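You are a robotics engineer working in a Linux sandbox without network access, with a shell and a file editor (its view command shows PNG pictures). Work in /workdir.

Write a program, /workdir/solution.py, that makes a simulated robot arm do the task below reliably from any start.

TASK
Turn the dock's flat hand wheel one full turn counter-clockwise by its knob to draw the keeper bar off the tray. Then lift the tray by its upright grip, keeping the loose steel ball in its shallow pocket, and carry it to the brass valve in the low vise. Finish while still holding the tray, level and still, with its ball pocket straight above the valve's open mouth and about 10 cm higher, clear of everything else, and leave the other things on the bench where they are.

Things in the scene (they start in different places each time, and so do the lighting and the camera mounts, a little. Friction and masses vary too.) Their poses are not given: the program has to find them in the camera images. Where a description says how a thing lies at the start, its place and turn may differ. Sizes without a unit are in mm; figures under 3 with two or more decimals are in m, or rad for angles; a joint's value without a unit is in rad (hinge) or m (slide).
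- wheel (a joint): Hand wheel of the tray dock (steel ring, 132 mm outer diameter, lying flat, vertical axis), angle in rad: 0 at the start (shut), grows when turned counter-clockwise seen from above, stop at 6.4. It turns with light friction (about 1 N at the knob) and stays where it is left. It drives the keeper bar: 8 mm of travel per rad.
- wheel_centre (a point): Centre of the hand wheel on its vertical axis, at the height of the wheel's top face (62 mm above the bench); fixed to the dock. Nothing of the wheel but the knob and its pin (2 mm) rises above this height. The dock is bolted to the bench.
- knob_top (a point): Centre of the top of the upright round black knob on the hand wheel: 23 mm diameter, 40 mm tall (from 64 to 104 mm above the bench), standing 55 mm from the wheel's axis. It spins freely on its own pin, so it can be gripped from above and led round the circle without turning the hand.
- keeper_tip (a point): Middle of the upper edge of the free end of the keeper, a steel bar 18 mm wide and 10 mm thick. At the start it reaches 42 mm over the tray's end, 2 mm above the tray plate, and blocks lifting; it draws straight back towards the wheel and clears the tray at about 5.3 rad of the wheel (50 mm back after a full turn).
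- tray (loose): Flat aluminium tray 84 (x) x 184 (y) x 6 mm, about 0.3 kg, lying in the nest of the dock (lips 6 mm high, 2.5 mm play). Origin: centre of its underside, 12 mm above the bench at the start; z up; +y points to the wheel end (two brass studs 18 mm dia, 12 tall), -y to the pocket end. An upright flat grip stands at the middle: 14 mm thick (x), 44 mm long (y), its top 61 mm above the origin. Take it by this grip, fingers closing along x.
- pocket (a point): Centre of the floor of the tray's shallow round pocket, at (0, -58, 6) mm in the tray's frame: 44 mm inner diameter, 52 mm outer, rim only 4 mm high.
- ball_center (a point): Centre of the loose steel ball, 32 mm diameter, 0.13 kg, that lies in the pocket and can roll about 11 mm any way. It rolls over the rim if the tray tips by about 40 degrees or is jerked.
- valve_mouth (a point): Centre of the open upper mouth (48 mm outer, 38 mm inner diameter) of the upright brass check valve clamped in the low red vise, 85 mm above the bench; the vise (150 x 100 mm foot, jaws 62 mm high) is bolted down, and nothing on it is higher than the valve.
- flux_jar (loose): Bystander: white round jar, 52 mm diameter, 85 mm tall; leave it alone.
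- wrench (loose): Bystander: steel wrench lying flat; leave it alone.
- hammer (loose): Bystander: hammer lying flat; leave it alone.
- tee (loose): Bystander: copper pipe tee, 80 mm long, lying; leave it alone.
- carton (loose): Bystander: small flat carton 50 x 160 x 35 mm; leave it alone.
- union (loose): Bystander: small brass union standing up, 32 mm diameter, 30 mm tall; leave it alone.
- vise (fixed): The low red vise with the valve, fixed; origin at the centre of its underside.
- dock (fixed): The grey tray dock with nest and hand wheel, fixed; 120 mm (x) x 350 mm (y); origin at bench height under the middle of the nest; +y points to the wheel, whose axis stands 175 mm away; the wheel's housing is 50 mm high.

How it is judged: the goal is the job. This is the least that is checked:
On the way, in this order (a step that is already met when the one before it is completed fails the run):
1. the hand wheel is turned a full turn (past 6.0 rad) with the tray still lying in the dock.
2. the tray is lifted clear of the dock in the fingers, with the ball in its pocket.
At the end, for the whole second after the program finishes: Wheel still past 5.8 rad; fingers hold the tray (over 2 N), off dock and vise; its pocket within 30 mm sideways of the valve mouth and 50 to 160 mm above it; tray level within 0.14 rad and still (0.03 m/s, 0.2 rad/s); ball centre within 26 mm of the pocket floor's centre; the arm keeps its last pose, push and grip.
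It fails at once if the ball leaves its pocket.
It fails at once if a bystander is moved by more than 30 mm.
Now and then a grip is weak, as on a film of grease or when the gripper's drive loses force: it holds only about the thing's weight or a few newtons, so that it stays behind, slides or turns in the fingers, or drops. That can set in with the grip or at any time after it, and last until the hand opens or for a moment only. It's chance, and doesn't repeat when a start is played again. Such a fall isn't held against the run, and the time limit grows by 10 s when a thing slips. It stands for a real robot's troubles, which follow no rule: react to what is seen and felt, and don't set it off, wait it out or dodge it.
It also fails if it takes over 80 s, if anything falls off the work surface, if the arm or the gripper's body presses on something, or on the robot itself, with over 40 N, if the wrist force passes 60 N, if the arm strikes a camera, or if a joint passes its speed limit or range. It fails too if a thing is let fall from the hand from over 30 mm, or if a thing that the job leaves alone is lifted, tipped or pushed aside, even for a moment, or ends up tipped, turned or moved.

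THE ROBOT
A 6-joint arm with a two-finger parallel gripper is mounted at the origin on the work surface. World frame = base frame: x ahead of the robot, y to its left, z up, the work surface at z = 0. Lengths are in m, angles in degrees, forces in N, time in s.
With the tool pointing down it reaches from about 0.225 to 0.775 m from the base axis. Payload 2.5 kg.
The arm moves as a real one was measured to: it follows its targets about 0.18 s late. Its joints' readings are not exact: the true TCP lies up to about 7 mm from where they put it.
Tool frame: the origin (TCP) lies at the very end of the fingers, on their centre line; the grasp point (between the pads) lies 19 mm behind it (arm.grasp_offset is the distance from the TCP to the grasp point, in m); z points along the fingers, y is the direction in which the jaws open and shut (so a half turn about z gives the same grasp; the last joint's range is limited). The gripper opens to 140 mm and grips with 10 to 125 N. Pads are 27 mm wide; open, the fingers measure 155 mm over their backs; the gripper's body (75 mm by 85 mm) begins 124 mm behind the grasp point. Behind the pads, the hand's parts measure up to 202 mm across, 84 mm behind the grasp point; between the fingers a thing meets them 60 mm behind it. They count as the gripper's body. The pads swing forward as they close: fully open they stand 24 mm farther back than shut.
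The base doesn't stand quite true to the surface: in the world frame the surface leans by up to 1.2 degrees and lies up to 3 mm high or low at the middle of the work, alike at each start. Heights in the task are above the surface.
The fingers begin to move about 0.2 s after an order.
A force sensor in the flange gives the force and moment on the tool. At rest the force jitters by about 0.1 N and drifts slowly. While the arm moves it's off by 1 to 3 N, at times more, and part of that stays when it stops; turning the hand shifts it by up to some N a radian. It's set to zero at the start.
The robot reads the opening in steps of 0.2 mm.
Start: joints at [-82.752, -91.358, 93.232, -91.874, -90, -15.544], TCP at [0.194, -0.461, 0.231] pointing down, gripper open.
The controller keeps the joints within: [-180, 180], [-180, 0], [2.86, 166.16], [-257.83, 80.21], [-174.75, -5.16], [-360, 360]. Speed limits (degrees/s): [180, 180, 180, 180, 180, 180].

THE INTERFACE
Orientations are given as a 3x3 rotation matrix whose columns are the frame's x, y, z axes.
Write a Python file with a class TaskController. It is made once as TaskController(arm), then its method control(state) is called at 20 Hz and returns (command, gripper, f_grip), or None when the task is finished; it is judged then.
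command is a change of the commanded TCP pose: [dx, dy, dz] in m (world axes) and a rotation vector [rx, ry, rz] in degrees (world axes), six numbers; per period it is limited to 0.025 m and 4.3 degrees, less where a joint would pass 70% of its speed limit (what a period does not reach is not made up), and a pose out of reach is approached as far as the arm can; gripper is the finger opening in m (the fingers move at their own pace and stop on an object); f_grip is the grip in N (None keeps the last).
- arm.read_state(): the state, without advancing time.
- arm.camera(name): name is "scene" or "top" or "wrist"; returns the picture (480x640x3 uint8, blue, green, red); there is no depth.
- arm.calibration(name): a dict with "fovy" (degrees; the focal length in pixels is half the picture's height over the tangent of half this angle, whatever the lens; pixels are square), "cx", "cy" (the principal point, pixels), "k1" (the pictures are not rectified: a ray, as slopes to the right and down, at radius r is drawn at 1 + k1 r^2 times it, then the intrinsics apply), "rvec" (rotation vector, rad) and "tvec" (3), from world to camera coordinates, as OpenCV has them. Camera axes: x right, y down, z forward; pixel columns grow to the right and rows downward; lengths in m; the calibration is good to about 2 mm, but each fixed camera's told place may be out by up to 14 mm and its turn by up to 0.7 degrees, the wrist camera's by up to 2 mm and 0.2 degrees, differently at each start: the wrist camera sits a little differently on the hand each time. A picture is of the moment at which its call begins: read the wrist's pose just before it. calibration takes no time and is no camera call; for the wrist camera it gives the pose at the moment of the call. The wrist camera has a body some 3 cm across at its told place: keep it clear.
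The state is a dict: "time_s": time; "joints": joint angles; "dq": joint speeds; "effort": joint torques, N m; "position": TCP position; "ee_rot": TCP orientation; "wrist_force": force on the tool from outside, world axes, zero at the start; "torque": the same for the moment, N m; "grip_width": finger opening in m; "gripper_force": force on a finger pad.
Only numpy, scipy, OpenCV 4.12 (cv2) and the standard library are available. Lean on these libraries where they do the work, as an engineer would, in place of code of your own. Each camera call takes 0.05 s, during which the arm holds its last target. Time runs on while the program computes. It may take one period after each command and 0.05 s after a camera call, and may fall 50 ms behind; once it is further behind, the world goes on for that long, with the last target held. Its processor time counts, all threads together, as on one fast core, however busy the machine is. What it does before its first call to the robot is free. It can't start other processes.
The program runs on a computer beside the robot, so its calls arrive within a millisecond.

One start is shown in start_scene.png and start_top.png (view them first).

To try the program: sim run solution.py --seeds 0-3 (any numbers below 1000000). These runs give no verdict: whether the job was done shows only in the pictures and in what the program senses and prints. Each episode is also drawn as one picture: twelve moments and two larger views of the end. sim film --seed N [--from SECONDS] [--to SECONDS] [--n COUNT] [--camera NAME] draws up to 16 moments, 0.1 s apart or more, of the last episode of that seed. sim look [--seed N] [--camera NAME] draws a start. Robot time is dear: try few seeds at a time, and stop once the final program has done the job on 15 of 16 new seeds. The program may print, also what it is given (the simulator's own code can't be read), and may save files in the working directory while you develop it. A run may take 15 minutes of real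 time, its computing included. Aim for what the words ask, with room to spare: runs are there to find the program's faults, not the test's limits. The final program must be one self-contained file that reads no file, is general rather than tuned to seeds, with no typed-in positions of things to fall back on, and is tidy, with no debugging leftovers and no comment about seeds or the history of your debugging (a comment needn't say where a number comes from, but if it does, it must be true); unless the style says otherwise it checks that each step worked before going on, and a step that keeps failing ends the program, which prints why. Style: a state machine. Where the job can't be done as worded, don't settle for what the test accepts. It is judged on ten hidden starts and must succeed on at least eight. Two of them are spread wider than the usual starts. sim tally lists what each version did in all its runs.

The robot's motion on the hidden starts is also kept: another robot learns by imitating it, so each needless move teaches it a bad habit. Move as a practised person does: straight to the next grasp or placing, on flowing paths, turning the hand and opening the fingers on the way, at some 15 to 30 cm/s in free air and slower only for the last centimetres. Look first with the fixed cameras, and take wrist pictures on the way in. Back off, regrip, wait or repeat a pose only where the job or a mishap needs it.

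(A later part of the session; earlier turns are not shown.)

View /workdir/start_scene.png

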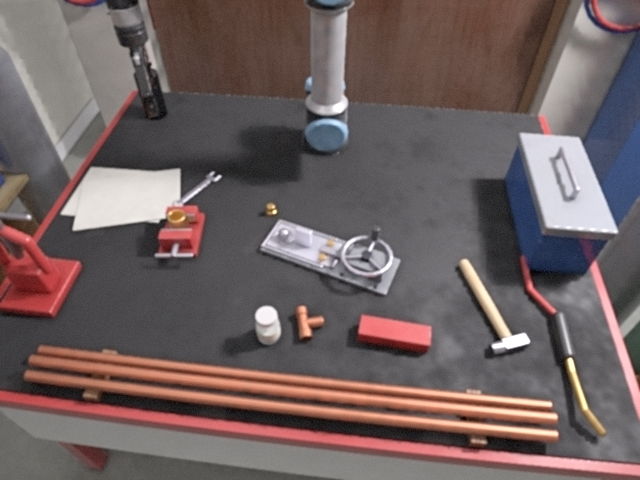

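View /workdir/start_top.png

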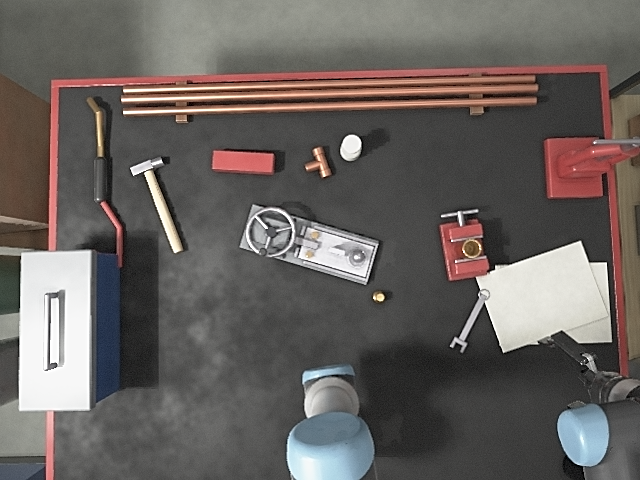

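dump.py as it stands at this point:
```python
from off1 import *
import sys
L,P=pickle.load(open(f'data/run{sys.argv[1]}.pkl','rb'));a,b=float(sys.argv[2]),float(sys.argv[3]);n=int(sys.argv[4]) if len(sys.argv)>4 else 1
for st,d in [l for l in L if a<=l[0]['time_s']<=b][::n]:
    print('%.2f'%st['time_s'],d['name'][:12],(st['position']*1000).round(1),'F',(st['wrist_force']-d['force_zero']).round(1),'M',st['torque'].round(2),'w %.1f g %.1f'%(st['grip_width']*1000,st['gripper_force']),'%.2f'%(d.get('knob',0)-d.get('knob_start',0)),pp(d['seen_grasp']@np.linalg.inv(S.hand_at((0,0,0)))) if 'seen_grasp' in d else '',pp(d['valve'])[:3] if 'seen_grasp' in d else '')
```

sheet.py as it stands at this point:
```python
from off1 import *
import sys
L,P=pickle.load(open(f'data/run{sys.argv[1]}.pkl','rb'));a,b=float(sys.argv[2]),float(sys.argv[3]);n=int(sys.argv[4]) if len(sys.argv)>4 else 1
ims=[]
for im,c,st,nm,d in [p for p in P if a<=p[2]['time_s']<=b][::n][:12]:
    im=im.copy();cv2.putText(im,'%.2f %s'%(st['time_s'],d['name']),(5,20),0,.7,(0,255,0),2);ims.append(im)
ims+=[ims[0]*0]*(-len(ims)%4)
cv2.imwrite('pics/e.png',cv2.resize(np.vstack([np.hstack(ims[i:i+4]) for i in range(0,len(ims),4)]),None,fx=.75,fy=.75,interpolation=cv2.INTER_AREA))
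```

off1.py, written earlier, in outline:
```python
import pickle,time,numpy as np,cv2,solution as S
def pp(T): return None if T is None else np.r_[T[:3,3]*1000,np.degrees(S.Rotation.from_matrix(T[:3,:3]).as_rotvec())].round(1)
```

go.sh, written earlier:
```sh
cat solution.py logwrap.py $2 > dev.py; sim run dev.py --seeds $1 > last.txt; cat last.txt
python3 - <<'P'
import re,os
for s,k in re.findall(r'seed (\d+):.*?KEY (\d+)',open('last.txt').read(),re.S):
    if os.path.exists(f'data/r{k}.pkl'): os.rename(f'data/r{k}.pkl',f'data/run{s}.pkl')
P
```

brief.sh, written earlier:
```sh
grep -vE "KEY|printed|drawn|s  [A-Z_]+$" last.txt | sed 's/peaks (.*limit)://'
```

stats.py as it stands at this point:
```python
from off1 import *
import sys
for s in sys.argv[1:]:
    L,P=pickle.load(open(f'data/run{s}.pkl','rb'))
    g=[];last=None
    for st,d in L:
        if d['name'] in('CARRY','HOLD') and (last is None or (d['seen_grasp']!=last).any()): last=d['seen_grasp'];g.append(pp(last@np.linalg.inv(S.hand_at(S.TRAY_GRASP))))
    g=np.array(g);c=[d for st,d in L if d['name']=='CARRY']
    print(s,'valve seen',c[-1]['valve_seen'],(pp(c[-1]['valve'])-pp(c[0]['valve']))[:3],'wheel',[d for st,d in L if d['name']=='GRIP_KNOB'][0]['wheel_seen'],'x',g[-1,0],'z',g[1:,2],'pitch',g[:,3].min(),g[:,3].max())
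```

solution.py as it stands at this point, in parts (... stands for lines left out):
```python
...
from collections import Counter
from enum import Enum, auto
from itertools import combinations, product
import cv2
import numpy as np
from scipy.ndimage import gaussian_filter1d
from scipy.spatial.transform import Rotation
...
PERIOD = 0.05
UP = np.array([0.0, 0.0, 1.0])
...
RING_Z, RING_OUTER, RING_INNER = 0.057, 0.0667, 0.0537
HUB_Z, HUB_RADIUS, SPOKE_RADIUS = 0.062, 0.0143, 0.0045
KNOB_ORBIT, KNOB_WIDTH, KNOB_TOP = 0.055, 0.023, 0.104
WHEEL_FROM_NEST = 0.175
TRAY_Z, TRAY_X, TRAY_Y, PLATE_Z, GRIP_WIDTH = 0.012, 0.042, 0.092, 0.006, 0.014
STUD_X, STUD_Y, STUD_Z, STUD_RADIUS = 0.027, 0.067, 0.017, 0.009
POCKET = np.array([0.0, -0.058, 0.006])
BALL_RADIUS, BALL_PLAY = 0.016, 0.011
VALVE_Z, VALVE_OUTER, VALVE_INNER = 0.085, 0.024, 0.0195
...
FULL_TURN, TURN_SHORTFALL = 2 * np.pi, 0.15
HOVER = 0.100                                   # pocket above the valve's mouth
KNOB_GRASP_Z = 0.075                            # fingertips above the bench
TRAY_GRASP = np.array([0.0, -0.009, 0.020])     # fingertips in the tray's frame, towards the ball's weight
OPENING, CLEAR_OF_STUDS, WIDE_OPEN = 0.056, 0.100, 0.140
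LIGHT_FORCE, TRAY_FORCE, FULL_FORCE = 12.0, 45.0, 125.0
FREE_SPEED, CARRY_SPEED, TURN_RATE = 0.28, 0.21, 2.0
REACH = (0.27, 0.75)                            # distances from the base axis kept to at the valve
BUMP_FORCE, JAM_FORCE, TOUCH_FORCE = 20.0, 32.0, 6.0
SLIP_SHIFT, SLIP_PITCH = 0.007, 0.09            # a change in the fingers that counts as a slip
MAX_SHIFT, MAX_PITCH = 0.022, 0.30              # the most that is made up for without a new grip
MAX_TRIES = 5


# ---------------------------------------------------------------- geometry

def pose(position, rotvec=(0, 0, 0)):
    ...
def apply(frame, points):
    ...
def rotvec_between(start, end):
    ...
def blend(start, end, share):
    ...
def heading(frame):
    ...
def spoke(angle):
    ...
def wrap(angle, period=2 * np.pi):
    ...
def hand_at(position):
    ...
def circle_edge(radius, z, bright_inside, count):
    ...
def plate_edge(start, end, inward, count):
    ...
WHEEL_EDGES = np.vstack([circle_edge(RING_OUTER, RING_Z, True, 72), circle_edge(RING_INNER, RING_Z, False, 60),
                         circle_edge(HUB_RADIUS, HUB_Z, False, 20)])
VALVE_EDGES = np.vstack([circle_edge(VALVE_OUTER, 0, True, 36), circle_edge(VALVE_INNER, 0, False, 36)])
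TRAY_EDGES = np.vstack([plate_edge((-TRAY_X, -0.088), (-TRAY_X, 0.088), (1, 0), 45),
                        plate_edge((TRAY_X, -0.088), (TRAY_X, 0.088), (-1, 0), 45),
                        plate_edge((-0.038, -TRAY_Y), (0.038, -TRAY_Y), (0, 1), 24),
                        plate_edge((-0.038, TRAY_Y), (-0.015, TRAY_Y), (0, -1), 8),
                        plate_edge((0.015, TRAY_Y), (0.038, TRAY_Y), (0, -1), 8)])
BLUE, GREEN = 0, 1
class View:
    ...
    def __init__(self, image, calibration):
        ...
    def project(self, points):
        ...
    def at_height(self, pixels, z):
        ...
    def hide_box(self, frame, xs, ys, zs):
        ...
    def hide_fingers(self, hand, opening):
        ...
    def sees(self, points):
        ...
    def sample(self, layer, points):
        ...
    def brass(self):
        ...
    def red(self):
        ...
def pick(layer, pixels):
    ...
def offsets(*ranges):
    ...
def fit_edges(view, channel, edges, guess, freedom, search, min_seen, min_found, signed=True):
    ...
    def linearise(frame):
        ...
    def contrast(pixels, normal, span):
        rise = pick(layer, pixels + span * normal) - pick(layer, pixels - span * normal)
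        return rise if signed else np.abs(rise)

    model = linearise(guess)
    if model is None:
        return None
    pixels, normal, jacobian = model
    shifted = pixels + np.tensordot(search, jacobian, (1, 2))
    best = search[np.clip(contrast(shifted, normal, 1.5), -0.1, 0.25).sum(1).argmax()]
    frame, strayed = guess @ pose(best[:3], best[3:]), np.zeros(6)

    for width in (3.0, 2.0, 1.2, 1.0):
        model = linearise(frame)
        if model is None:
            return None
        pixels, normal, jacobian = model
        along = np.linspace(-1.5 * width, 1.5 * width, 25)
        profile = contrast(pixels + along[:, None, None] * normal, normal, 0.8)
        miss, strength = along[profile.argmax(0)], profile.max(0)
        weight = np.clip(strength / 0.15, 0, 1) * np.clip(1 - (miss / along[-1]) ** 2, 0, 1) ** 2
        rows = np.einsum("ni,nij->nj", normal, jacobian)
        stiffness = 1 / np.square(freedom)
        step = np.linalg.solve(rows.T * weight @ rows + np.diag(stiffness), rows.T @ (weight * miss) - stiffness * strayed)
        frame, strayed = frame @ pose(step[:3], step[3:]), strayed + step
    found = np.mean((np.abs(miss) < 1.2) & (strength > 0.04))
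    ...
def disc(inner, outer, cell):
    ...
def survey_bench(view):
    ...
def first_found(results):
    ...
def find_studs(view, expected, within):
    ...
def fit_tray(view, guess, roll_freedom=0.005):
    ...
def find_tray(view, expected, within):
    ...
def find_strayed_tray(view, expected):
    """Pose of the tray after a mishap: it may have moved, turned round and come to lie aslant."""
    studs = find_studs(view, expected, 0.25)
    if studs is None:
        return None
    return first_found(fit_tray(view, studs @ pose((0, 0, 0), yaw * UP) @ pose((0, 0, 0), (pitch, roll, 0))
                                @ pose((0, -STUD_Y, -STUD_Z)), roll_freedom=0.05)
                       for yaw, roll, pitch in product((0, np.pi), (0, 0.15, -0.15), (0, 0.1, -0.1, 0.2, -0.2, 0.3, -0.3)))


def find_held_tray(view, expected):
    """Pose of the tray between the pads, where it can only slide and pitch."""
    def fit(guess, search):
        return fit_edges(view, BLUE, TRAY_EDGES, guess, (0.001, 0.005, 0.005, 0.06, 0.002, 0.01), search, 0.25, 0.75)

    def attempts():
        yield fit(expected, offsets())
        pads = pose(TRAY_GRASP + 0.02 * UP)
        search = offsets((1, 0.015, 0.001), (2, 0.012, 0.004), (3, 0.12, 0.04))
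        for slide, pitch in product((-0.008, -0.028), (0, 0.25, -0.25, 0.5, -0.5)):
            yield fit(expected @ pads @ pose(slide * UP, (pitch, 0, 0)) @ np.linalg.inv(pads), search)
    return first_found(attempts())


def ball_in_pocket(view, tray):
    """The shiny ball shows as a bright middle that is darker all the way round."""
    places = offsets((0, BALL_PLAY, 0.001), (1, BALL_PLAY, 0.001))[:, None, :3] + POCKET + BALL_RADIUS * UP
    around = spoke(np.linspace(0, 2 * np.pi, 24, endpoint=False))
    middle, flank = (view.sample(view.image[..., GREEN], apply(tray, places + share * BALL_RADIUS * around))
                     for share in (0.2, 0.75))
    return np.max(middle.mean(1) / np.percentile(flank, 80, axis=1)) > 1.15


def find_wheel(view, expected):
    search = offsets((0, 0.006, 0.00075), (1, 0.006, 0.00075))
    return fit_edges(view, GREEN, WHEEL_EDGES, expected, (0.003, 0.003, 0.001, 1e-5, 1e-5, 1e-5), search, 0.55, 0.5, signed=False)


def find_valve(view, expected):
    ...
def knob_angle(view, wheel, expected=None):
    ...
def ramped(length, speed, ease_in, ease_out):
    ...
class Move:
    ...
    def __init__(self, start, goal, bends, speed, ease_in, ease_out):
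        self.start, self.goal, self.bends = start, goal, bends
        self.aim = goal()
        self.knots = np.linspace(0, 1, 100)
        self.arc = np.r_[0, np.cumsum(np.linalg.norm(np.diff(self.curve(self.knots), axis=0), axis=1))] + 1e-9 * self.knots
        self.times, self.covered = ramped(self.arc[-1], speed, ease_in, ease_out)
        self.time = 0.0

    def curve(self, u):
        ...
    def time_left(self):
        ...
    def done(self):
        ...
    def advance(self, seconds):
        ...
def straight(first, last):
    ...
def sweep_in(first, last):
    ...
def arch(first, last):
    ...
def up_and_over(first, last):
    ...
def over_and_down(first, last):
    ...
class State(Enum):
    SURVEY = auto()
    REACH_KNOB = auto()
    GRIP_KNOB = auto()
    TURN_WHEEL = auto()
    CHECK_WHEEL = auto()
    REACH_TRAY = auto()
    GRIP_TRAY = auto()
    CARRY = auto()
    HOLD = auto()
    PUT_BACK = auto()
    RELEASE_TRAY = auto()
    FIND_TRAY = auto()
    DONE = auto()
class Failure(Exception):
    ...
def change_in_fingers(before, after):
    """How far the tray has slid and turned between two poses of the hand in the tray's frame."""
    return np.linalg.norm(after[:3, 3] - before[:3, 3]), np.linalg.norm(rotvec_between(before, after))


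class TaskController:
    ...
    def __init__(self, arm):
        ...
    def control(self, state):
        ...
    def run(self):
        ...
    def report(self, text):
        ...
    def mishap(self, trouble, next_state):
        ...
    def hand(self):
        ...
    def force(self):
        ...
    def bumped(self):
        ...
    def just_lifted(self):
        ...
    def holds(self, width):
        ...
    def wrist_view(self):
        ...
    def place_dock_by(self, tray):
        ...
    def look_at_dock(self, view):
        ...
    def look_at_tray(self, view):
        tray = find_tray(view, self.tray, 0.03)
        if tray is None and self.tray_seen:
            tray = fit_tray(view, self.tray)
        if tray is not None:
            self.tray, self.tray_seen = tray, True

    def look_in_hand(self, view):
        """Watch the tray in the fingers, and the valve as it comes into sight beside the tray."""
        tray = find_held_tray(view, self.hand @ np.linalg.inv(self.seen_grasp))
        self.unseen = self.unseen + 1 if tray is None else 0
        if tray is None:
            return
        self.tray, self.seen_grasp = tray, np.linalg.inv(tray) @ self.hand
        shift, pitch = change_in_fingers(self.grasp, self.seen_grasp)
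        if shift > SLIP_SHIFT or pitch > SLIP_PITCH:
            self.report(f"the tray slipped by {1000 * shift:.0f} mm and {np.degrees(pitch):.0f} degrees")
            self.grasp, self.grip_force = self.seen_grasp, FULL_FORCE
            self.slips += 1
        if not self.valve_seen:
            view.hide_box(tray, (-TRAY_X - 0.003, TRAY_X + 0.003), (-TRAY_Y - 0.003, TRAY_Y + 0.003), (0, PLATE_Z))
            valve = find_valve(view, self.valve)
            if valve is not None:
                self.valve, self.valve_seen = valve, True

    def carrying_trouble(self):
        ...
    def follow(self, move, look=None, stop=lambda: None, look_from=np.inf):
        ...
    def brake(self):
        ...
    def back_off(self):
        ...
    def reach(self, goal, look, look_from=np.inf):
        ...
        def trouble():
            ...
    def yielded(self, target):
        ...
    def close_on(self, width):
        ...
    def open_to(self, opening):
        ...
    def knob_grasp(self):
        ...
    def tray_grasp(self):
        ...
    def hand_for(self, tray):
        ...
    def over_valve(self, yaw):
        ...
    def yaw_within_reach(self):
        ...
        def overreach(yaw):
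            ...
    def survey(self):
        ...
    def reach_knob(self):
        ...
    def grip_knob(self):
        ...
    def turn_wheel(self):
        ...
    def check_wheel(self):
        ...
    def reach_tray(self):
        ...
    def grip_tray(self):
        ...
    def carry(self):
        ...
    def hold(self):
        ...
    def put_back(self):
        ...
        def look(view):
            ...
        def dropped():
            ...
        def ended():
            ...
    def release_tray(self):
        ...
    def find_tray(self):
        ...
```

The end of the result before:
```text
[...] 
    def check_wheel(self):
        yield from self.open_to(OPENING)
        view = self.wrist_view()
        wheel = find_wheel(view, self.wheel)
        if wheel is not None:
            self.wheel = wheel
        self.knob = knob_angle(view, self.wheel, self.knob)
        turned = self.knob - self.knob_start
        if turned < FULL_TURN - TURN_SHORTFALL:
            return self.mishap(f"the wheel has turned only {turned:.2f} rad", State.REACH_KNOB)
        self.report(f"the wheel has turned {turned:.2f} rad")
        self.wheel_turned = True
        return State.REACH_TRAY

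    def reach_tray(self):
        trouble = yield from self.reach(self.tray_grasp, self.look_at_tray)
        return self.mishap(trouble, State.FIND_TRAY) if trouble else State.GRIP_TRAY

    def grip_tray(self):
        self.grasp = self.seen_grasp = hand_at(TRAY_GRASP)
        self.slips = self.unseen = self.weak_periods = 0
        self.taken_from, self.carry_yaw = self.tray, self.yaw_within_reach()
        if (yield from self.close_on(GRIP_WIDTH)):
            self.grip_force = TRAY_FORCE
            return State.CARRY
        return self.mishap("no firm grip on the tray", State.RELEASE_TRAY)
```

```bash
cd /workdir; python3 - <<'E'
s=open('solution.py').read()
s=s.replace('''        step = np.linalg.solve(rows.T * weight @ rows + np.diag(stiffness), rows.T @ (weight * miss) - stiffness * strayed)
''','''        step = np.linalg.solve(rows.T * weight @ rows + np.diag(stiffness),
                               rows.T @ (weight * miss) - stiffness * strayed)
''')
s=s.replace('''    return first_found(fit_tray(view, studs @ pose((0, 0, 0), yaw * UP) @ pose((0, 0, 0), (pitch, roll, 0))
                                @ pose((0, -STUD_Y, -STUD_Z)), roll_freedom=0.05)
                       for yaw, roll, pitch in product((0, np.pi), (0, 0.15, -0.15), (0, 0.1, -0.1, 0.2, -0.2, 0.3, -0.3)))
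''','''    attitudes = product((0, np.pi), (0, 0.15, -0.15), (0, 0.1, -0.1, 0.2, -0.2, 0.3, -0.3))
    guesses = (studs @ pose((0, 0, 0), yaw * UP) @ pose((0, 0, 0), (pitch, roll, 0)) @ pose((0, -STUD_Y, -STUD_Z))
               for yaw, roll, pitch in attitudes)
    return first_found(fit_tray(view, guess, roll_freedom=0.05) for guess in guesses)
''')
s=s.replace('''    return fit_edges(view, GREEN, WHEEL_EDGES, expected, (0.003, 0.003, 0.001, 1e-5, 1e-5, 1e-5), search, 0.55, 0.5, signed=False)
''','''    freedom = (0.003, 0.003, 0.001, 1e-5, 1e-5, 1e-5)
    return fit_edges(view, GREEN, WHEEL_EDGES, expected, freedom, search, 0.55, 0.5, signed=False)
''')
s=s.replace('''        self.arc = np.r_[0, np.cumsum(np.linalg.norm(np.diff(self.curve(self.knots), axis=0), axis=1))] + 1e-9 * self.knots
''','''        chords = np.linalg.norm(np.diff(self.curve(self.knots), axis=0), axis=1)
        self.arc = np.r_[0, np.cumsum(chords + 1e-9)]
''')
s=s.replace("        if tray is None and self.tray_seen:\n","        if tray is None:                    # from close by the fingers hide the studs\n")
open('solution.py','w').write(s)
E
awk 'length>120' solution.py; md5sum solution.py; sim run solution.py --seeds 100-107 > last.txt; cp last.txt final1.txt; bash brief.sh; grep drawn last.txt
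```

```text
3436650fdcb6d2c89bbc74cb717e0838  solution.py
seed 100: ran (14.89 s, 0.09 s of it while the program computed)
   {'wrist_N': 16.54, 'joint_speed': 0.37}
      8.49 s  the wheel has turned 6.27 rad
     13.54 s  done: pocket 101 mm above the valve, 2 mm aside, tilt 0.7 degrees
seed 101: ran (15.33 s, 0.08 s of it while the program computed)
   {'wrist_N': 12.61, 'joint_speed': 0.35}
      8.53 s  the wheel has turned 6.28 rad
     13.98 s  done: pocket 99 mm above the valve, 1 mm aside, tilt 1.2 degrees
seed 102: ran (15.5 s, 0.1 s of it while the program computed)
   {'wrist_N': 20.73, 'joint_speed': 0.35}
      8.75 s  the wheel has turned 6.29 rad
     14.15 s  done: pocket 102 mm above the valve, 1 mm aside, tilt 1.1 degrees
seed 103: ran (16.15 s, 0.1 s of it while the program computed)
   {'wrist_N': 11.1, 'joint_speed': 0.27}
      8.70 s  the wheel has turned 6.27 rad
     14.80 s  done: pocket 99 mm above the valve, 1 mm aside, tilt 0.2 degrees
seed 104: ran (15.97 s, 0.07 s of it while the program computed)
   {'wrist_N': 16.14, 'joint_speed': 0.39}
      8.77 s  the wheel has turned 6.29 rad
     14.62 s  done: pocket 101 mm above the valve, 2 mm aside, tilt 0.1 degrees
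seed 105: ran (15.67 s, 0.12 s of it while the program computed)
   {'wrist_N': 10.95, 'joint_speed': 0.41}
      8.62 s  the wheel has turned 6.32 rad
     14.32 s  done: pocket 100 mm above the valve, 2 mm aside, tilt 0.6 degrees
seed 106: ran (22.15 s, 0.1 s of it while the program computed)
   {'wrist_N': 12.65, 'joint_speed': 0.28}
      8.80 s  the wheel has turned 6.27 rad
     11.75 s  the tray slipped by 8 mm and 2 degrees
     11.85 s  the tray does not stay put in the fingers
     12.85 s  the tray does not lie where it was let go
     14.10 s  the tray is not to be seen
     14.70 s  the tray is not to be seen
     20.80 s  done: pocket 102 mm above the valve, 1 mm aside, tilt 2.7 degrees
seed 107: ran (15.12 s, 0.07 s of it while the program computed)
   {'wrist_N': 11.64, 'joint_speed': 0.36}
      8.37 s  the wheel has turned 6.27 rad
     13.77 s  done: pocket 99 mm above the valve, 0 mm aside, tilt 0.5 degrees
8 run
seed 100 drawn, picture: /workdir/pics/film_53_100.png
seed 101 drawn, picture: /workdir/pics/film_53_101.png
seed 102 drawn, picture: /workdir/pics/film_53_102.png
seed 103 drawn, picture: /workdir/pics/film_53_103.png
seed 104 drawn, picture: /workdir/pics/film_53_104.png
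seed 105 drawn, picture: /workdir/pics/film_53_105.png
seed 106 drawn, picture: /workdir/pics/film_53_106.png
seed 107 drawn, picture: /workdir/pics/film_53_107.png
```

```bash
cd /workdir; grep -A32 "^seed 106: ran" last.txt; sim film --seed 106 --from 11.2 --to 16.2 --n 16 --camera wrist
```

View /workdir/pics/film_53_106.png

```text
seed 106: ran (22.15 s, 0.1 s of it while the program computed)
  peaks (forces smoothed over 0.04 s; joint_speed as a share of its limit): {'wrist_N': 12.65, 'joint_speed': 0.28}
  printed:
      0.00 s  SURVEY
      0.00 s  REACH_KNOB
      4.05 s  GRIP_KNOB
      4.70 s  TURN_WHEEL
      8.50 s  CHECK_WHEEL
      8.80 s  the wheel has turned 6.27 rad
      8.80 s  REACH_TRAY
     10.65 s  GRIP_TRAY
     11.10 s  CARRY
     11.75 s  the tray slipped by 8 mm and 2 degrees
     11.85 s  the tray does not stay put in the fingers
     11.85 s  PUT_BACK
     12.30 s  RELEASE_TRAY
     12.85 s  the tray does not lie where it was let go
     12.85 s  FIND_TRAY
     14.10 s  the tray is not to be seen
     14.10 s  FIND_TRAY
     14.70 s  the tray is not to be seen
     14.70 s  FIND_TRAY
     15.50 s  REACH_TRAY
     17.20 s  GRIP_TRAY
     17.65 s  CARRY
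     20.45 s  HOLD
     20.80 s  done: pocket 102 mm above the valve, 1 mm aside, tilt 2.7 degrees
seed 107: ran (15.12 s, 0.07 s of it while the program computed)
  peaks (forces smoothed over 0.04 s; joint_speed as a share of its limit): {'wrist_N': 11.64, 'joint_speed': 0.36}
  printed:
      0.00 s  SURVEY
      0.00 s  REACH_KNOB
      3.77 s  GRIP_KNOB
picture: /workdir/pics/part_0_106.png
```

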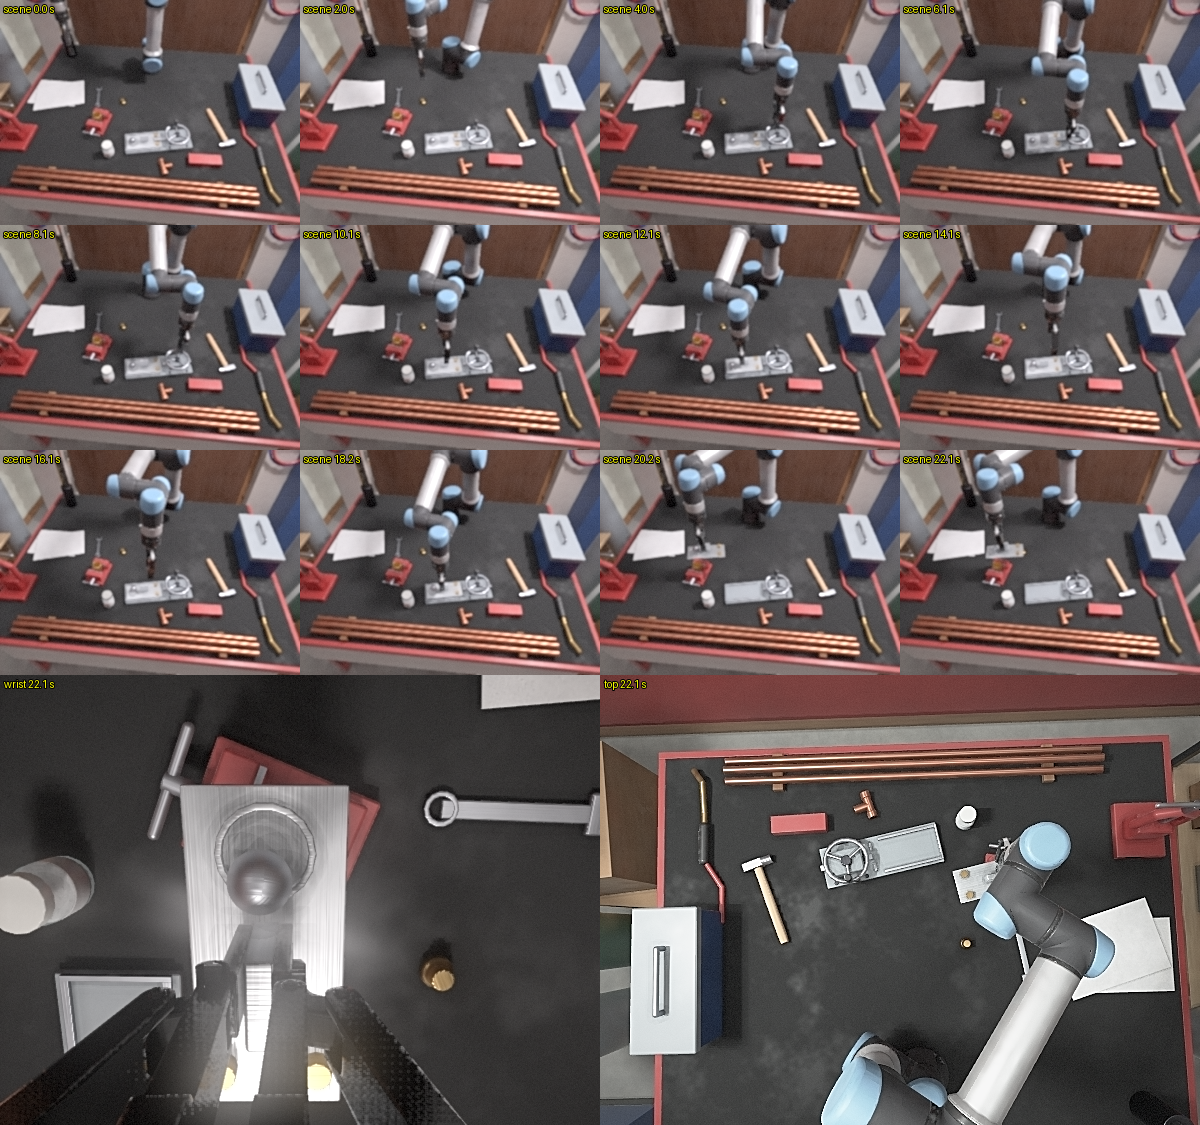

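View /workdir/pics/part_0_106.png

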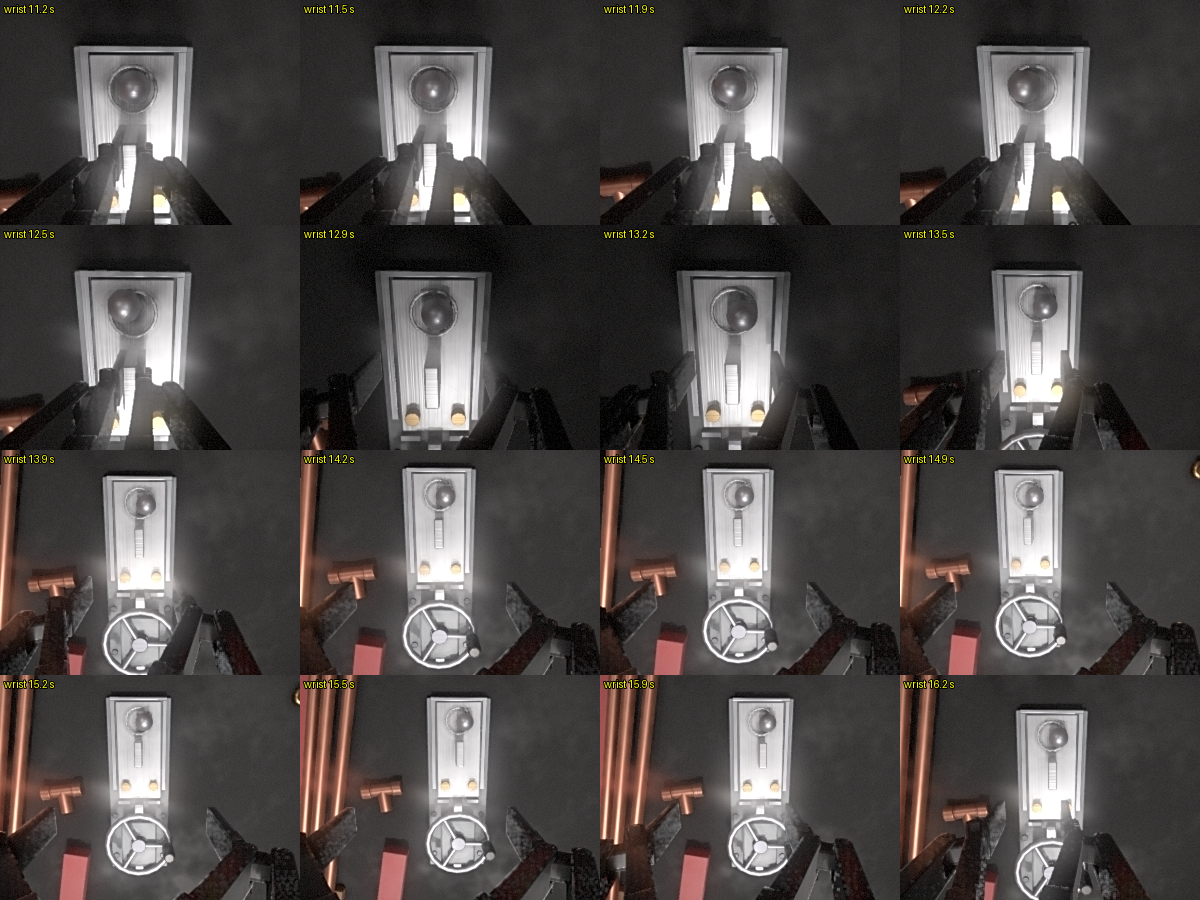

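```bash
cd /workdir; bash go.sh 106 >/dev/null; bash brief.sh; python3 dump.py 106 11 12 2;  python3 stats.py 106; python3 sheet.py 106 9.5 16 2
```

View /workdir/pics/e.png

```text
seed 106: ran (15.57 s, 0.07 s of it while the program computed)
   {'wrist_N': 12.49, 'joint_speed': 0.28}
      8.78 s  the wheel has turned 6.27 rad
     14.22 s  done: pocket 101 mm above the valve, 1 mm aside, tilt 2.4 degrees
1 run
11.03 GRIP_TRAY [650.3  12.4  33. ] F [-0.3 -0.2  0.3] M [-0.06 -0.03 -0.01] w 16.2 g 0.0 6.27 [ 0. -9. 20.  0.  0.  0.] [ 541.1 -243.8   85. ]
11.12 CARRY [650.5  12.3  33.2] F [-0.9 -0.2  2.9] M [ 0.05 -0.05  0.01] w 13.0 g 45.1 6.27 [ 0. -9. 20.  0.  0.  0.] [ 541.1 -243.8   85. ]
11.22 CARRY [650.5  12.4  33.2] F [-0.6 -0.3  1.9] M [ 0.04 -0.2  -0.  ] w 13.0 g 45.1 6.27 [ -0.9 -10.4  22.4   3.8  -0.   -0.2] [ 541.1 -243.8   85. ]
11.38 CARRY [650.1  12.4  33.5] F [-0.3 -0.1 -4.1] M [-0.06 -0.05 -0.01] w 13.0 g 44.6 6.27 [ -0.9 -10.4  22.4   3.8  -0.   -0.2] [ 541.1 -243.8   85. ]
11.47 CARRY [649.9  12.4  35.3] F [-0.1  0.2 -4.7] M [-0.08 -0.08 -0.01] w 13.0 g 44.6 6.27 [ -0.7 -10.3  22.7   4.    0.   -0.1] [ 541.1 -243.8   85. ]
11.62 CARRY [649.9  12.3  42.5] F [-0.3  0.6 -5.8] M [-0.05 -0.08 -0.02] w 13.0 g 44.6 6.27 [ -0.7 -10.3  22.7   4.    0.   -0.1] [ 541.1 -243.8   85. ]
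11.72 CARRY [649.8  12.1  50.8] F [-0.8  0.6 -6.3] M [-0.07 -0.09  0.  ] w 13.0 g 44.6 6.27 [ -0.6 -10.1  22.9   2.3   0.   -0. ] [ 541.1 -243.8   85. ]
11.88 CARRY [649.4  11.2  69. ] F [-0.3 -0.  -5.5] M [-0.03 -0.06 -0.02] w 13.0 g 44.6 6.27 [ -0.6 -10.1  22.9   2.3   0.   -0. ] [ 541.1 -243.8   85. ]
11.97 CARRY [648.5   9.6  84.6] F [-0.1  1.2 -4.9] M [-0.04 -0.14 -0.02] w 13.0 g 44.6 6.27 [ -0.9 -10.   23.6   1.6   0.    0.1] [ 541.1 -243.8   85. ]
106 valve seen True [ 4.6 -6.7 -1.3] wheel True x -0.8 z [3.1 3.4 3.3 3.8 2.6 2.5 3.8 2.7 0.9 0.8 0.6 0.6] pitch 0.0 5.0
```

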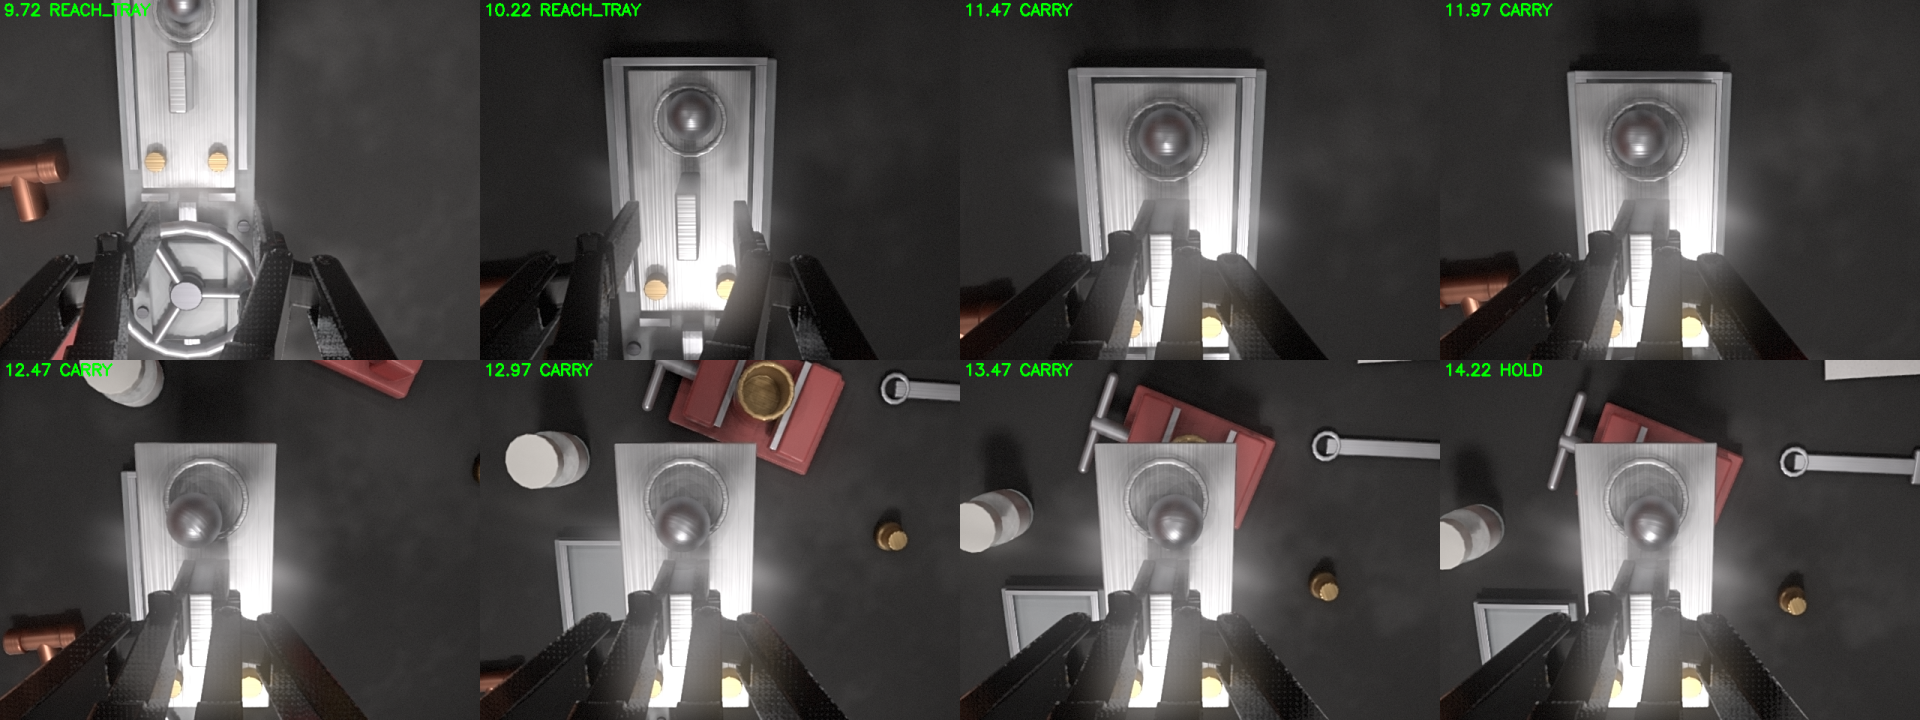

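```bash
cd /workdir; export OPENBLAS_NUM_THREADS=1; cp data/run106.pkl data/run1060.pkl; python3 - <<'E'
s=open('solution.py').read()
a=s.index("def find_held_tray");b=s.index("def ball_in_pocket")
s=s[:a]+'''def find_held_tray(view, expected):
    """Pose of the tray between the pads, where its weight can only make it slide down or pitch about them."""
    middle = TRAY_GRASP + 0.02 * UP
    edges, pads = TRAY_EDGES - np.r_[middle, 0, 0, 0], expected @ pose(middle)

    def attempts():
        yield pads, offsets(), 0.0002
        search = offsets((1, 0.015, 0.001), (2, 0.012, 0.004), (3, 0.12, 0.04))
        for slide, pitch in product((-0.008, -0.028), (0, 0.25, -0.25, 0.5, -0.5)):
            yield pads @ pose(slide * UP, (pitch, 0, 0)), search, 0.005
    fit = first_found(fit_edges(view, BLUE, edges, guess, (0.001, play, 0.005, 0.06, 0.002, 0.01), search, 0.25, 0.75)
                      for guess, search, play in attempts())
    return None if fit is None else fit @ pose(-middle)


'''+s[b:]
s=s.replace("find_held_tray(view, self.hand @ np.linalg.inv(self.seen_grasp))","find_held_tray(view, self.hand @ np.linalg.inv(self.grasp))")
s=s.replace('''        self.tray, self.seen_grasp = tray, np.linalg.inv(tray) @ self.hand
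        shift, pitch = change_in_fingers(self.grasp, self.seen_grasp)
        if shift > SLIP_SHIFT or pitch > SLIP_PITCH:
''','''        before = change_in_fingers(self.grasp, self.seen_grasp)
        self.tray, self.seen_grasp = tray, np.linalg.inv(tray) @ self.hand
        shift, pitch = now = change_in_fingers(self.grasp, self.seen_grasp)
        # Glare or the dock's lips can fake a small slip in one picture, so that must be seen twice.
        if np.any(now > 2 * SLIP) or (np.any(now > SLIP) and np.any(before > SLIP)):
''')
s=s.replace("SLIP_SHIFT, SLIP_PITCH = 0.007, 0.09            # a change in the fingers that counts as a slip","SLIP = np.array([0.007, 0.08])                  # the shift and the pitch in the fingers that count as a slip")
s=s.replace("    return np.linalg.norm(after[:3, 3] - before[:3, 3]), np.linalg.norm(rotvec_between(before, after))","    return np.linalg.norm([after[:3, 3] - before[:3, 3], rotvec_between(before, after)], axis=1)")
open('solution.py','w').write(s)
E
cat > off10.py <<'E'
from off1 import *
for s in (1,2,3,4,8,9,10,11,12,1060):
    L,P=pickle.load(open(f'data/run{s}.pkl','rb'));g=[]
    for im,c,st,n,d in P:
        if d['name'] in('CARRY','HOLD'):
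            v,H=mk((im,c,st));T=S.find_held_tray(v,H@np.linalg.inv(S.hand_at(S.TRAY_GRASP)))
            g.append(np.full(6,np.nan) if T is None else pp(np.linalg.inv(T)@H@np.linalg.inv(S.hand_at(S.TRAY_GRASP))))
    g=np.array(g);print(s,'z',g[:,2],'\n   p',g[:,3])
E
python3 off10.py
cat > tamper.py <<'E'

_fs=find_strayed_tray
def _tamper(s,r,st):
    global find_strayed_tray
    if r is None: return r
    s.n=getattr(s,'n',Counter());s.n[s.name]+=1
    if s.name=='CARRY' and s.n['CARRY']==11: s.slips=1
    find_strayed_tray=_fs if s.tries[State.FIND_TRAY]>1 else (lambda *a:None)
    if s.name=='REACH_TRAY' and s.tries[State.FIND_TRAY]: return None
    return r
TaskController.tamper=_tamper
E
bash go.sh 106 tamper.py >/dev/null; bash brief.sh
```

```text
1 z [  1.9   3.2   3.2 -12.3  -8.1   2.1   2.3   2.1   2.2   2.3   2.2   2.4   2.4   2.4] 
   p [-0.1 -0.1  0.4  1.1  0.5 -0.  -0.  -0.1  0.   0.1 -0.2 -0.2 -0.2 -0.2]
2 z [-0.9  0.2 -0.6  2.4  2.4 -2.4  1.8  0.8  0.2 -0.5 -0.6 -0.4 -0.3 -0.2] 
   p [-0.7 -0.1  0.  -0.3 -0.4 -0.  -0.1 -0.  -0.2 -0.6 -0.7 -0.5 -0.6 -0.5]
3 z [ 0.5 -0.1  2.1  2.3 -2.3  nan  nan  0.3  0.2  0.3  0.5  0.   0.6  0.2  0.4 -0.3 -0.2 -0.2] 
   p [-0.3 -0.2 -0.3 -0.7  0.   nan  nan -0.  -0.2 -0.2 -0.3 -0.2 -0.6 -0.8 -0.8 -0.8 -0.8 -0.8]
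4 z [ 0.  -0.4  0.8  1.9 -1.7  1.3  1.1 12.4 10.8 11.5  3.7 11.2] 
   p [-0.4 -0.4 -0.5 -0.3  0.   0.2  0.4  1.3 -0.8  0.2 -0.7 -0.1]
8 z [-4.9 -1.4 -0.3  0.2 -1.4  0.1 -0.4  0.4 -0.3  2.   2.4 -4.3  1.5  1.  -0.2 -0.7 -0.2 -0.2 -0.3] 
   p [ 1.  -0.7 -0.2 -0.6 -0.9 -0.8 -0.5  0.   0.   0.2  0.1 -0.1 -0.1  0.3 -0.3 -0.6 -0.5 -0.4 -0.5]
9 z [-1.6 -1.6 -0.2 -0.3 -0.9 -1.6 -1.6 -1.7 -1.7 -1.9 -1.6 -1.6] 
   p [-1.1 -0.9 -0.6 -1.1 -1.  -1.1 -1.  -1.  -1.2 -1.4 -1.3 -1.3]
10 z [ 1.1  0.8  0.7  1.9 -0.1  3.9  4.3  3.8  4.   3.9  4.2  4.1] 
   p [-0.6 -0.3 -0.1 -0.5 -0.2 -0.6 -0.4 -0.8 -0.8 -0.7 -0.6 -0.6]
11 z [-2.5 -2.3 -0.3 -1.1  0.5 -1.1 -0.8 -2.8 -2.8 -2.7 -2.3 -2.4 -2.2 -2.3 -2.4] 
   p [-1.6 -1.1 -1.2 -1.2  0.9 -1.3 -1.3 -1.2 -1.  -1.  -1.1 -1.5 -1.3 -1.2 -1.3]
12 z [-1.4 -1.5  0.2  0.2 -1.5 -3.2 -2.6 -2.5 -2.6 -2.  -2.6 -2.7 -2.4 -2.5] 
   p [-0.4 -0.3  0.1 -0.9 -0.3 -0.4 -0.3 -0.4 -0.3  0.2 -0.4 -0.6 -1.  -0.9]
1060 z [ 0.8  1.   1.2  2.   1.   0.   1.2 -2.2 -2.  -1.8 -1.7 -1.8] 
   p [-0.7 -0.5 -0.6 -0.7 -0.2 -0.2 -0.2 -0.4 -0.7 -0.7 -0.6 -0.6]
seed 106: ran (16.93 s, 0.08 s of it while the program computed)
   {'wrist_N': 13.02, 'joint_speed': 0.28}
      8.78 s  the wheel has turned 6.27 rad
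     11.83 s  the tray does not stay put in the fingers
     12.93 s  the tray does not lie where it was let go
     14.18 s  the tray is not to be seen
     14.78 s  the tray is not to be seen
1 run
```

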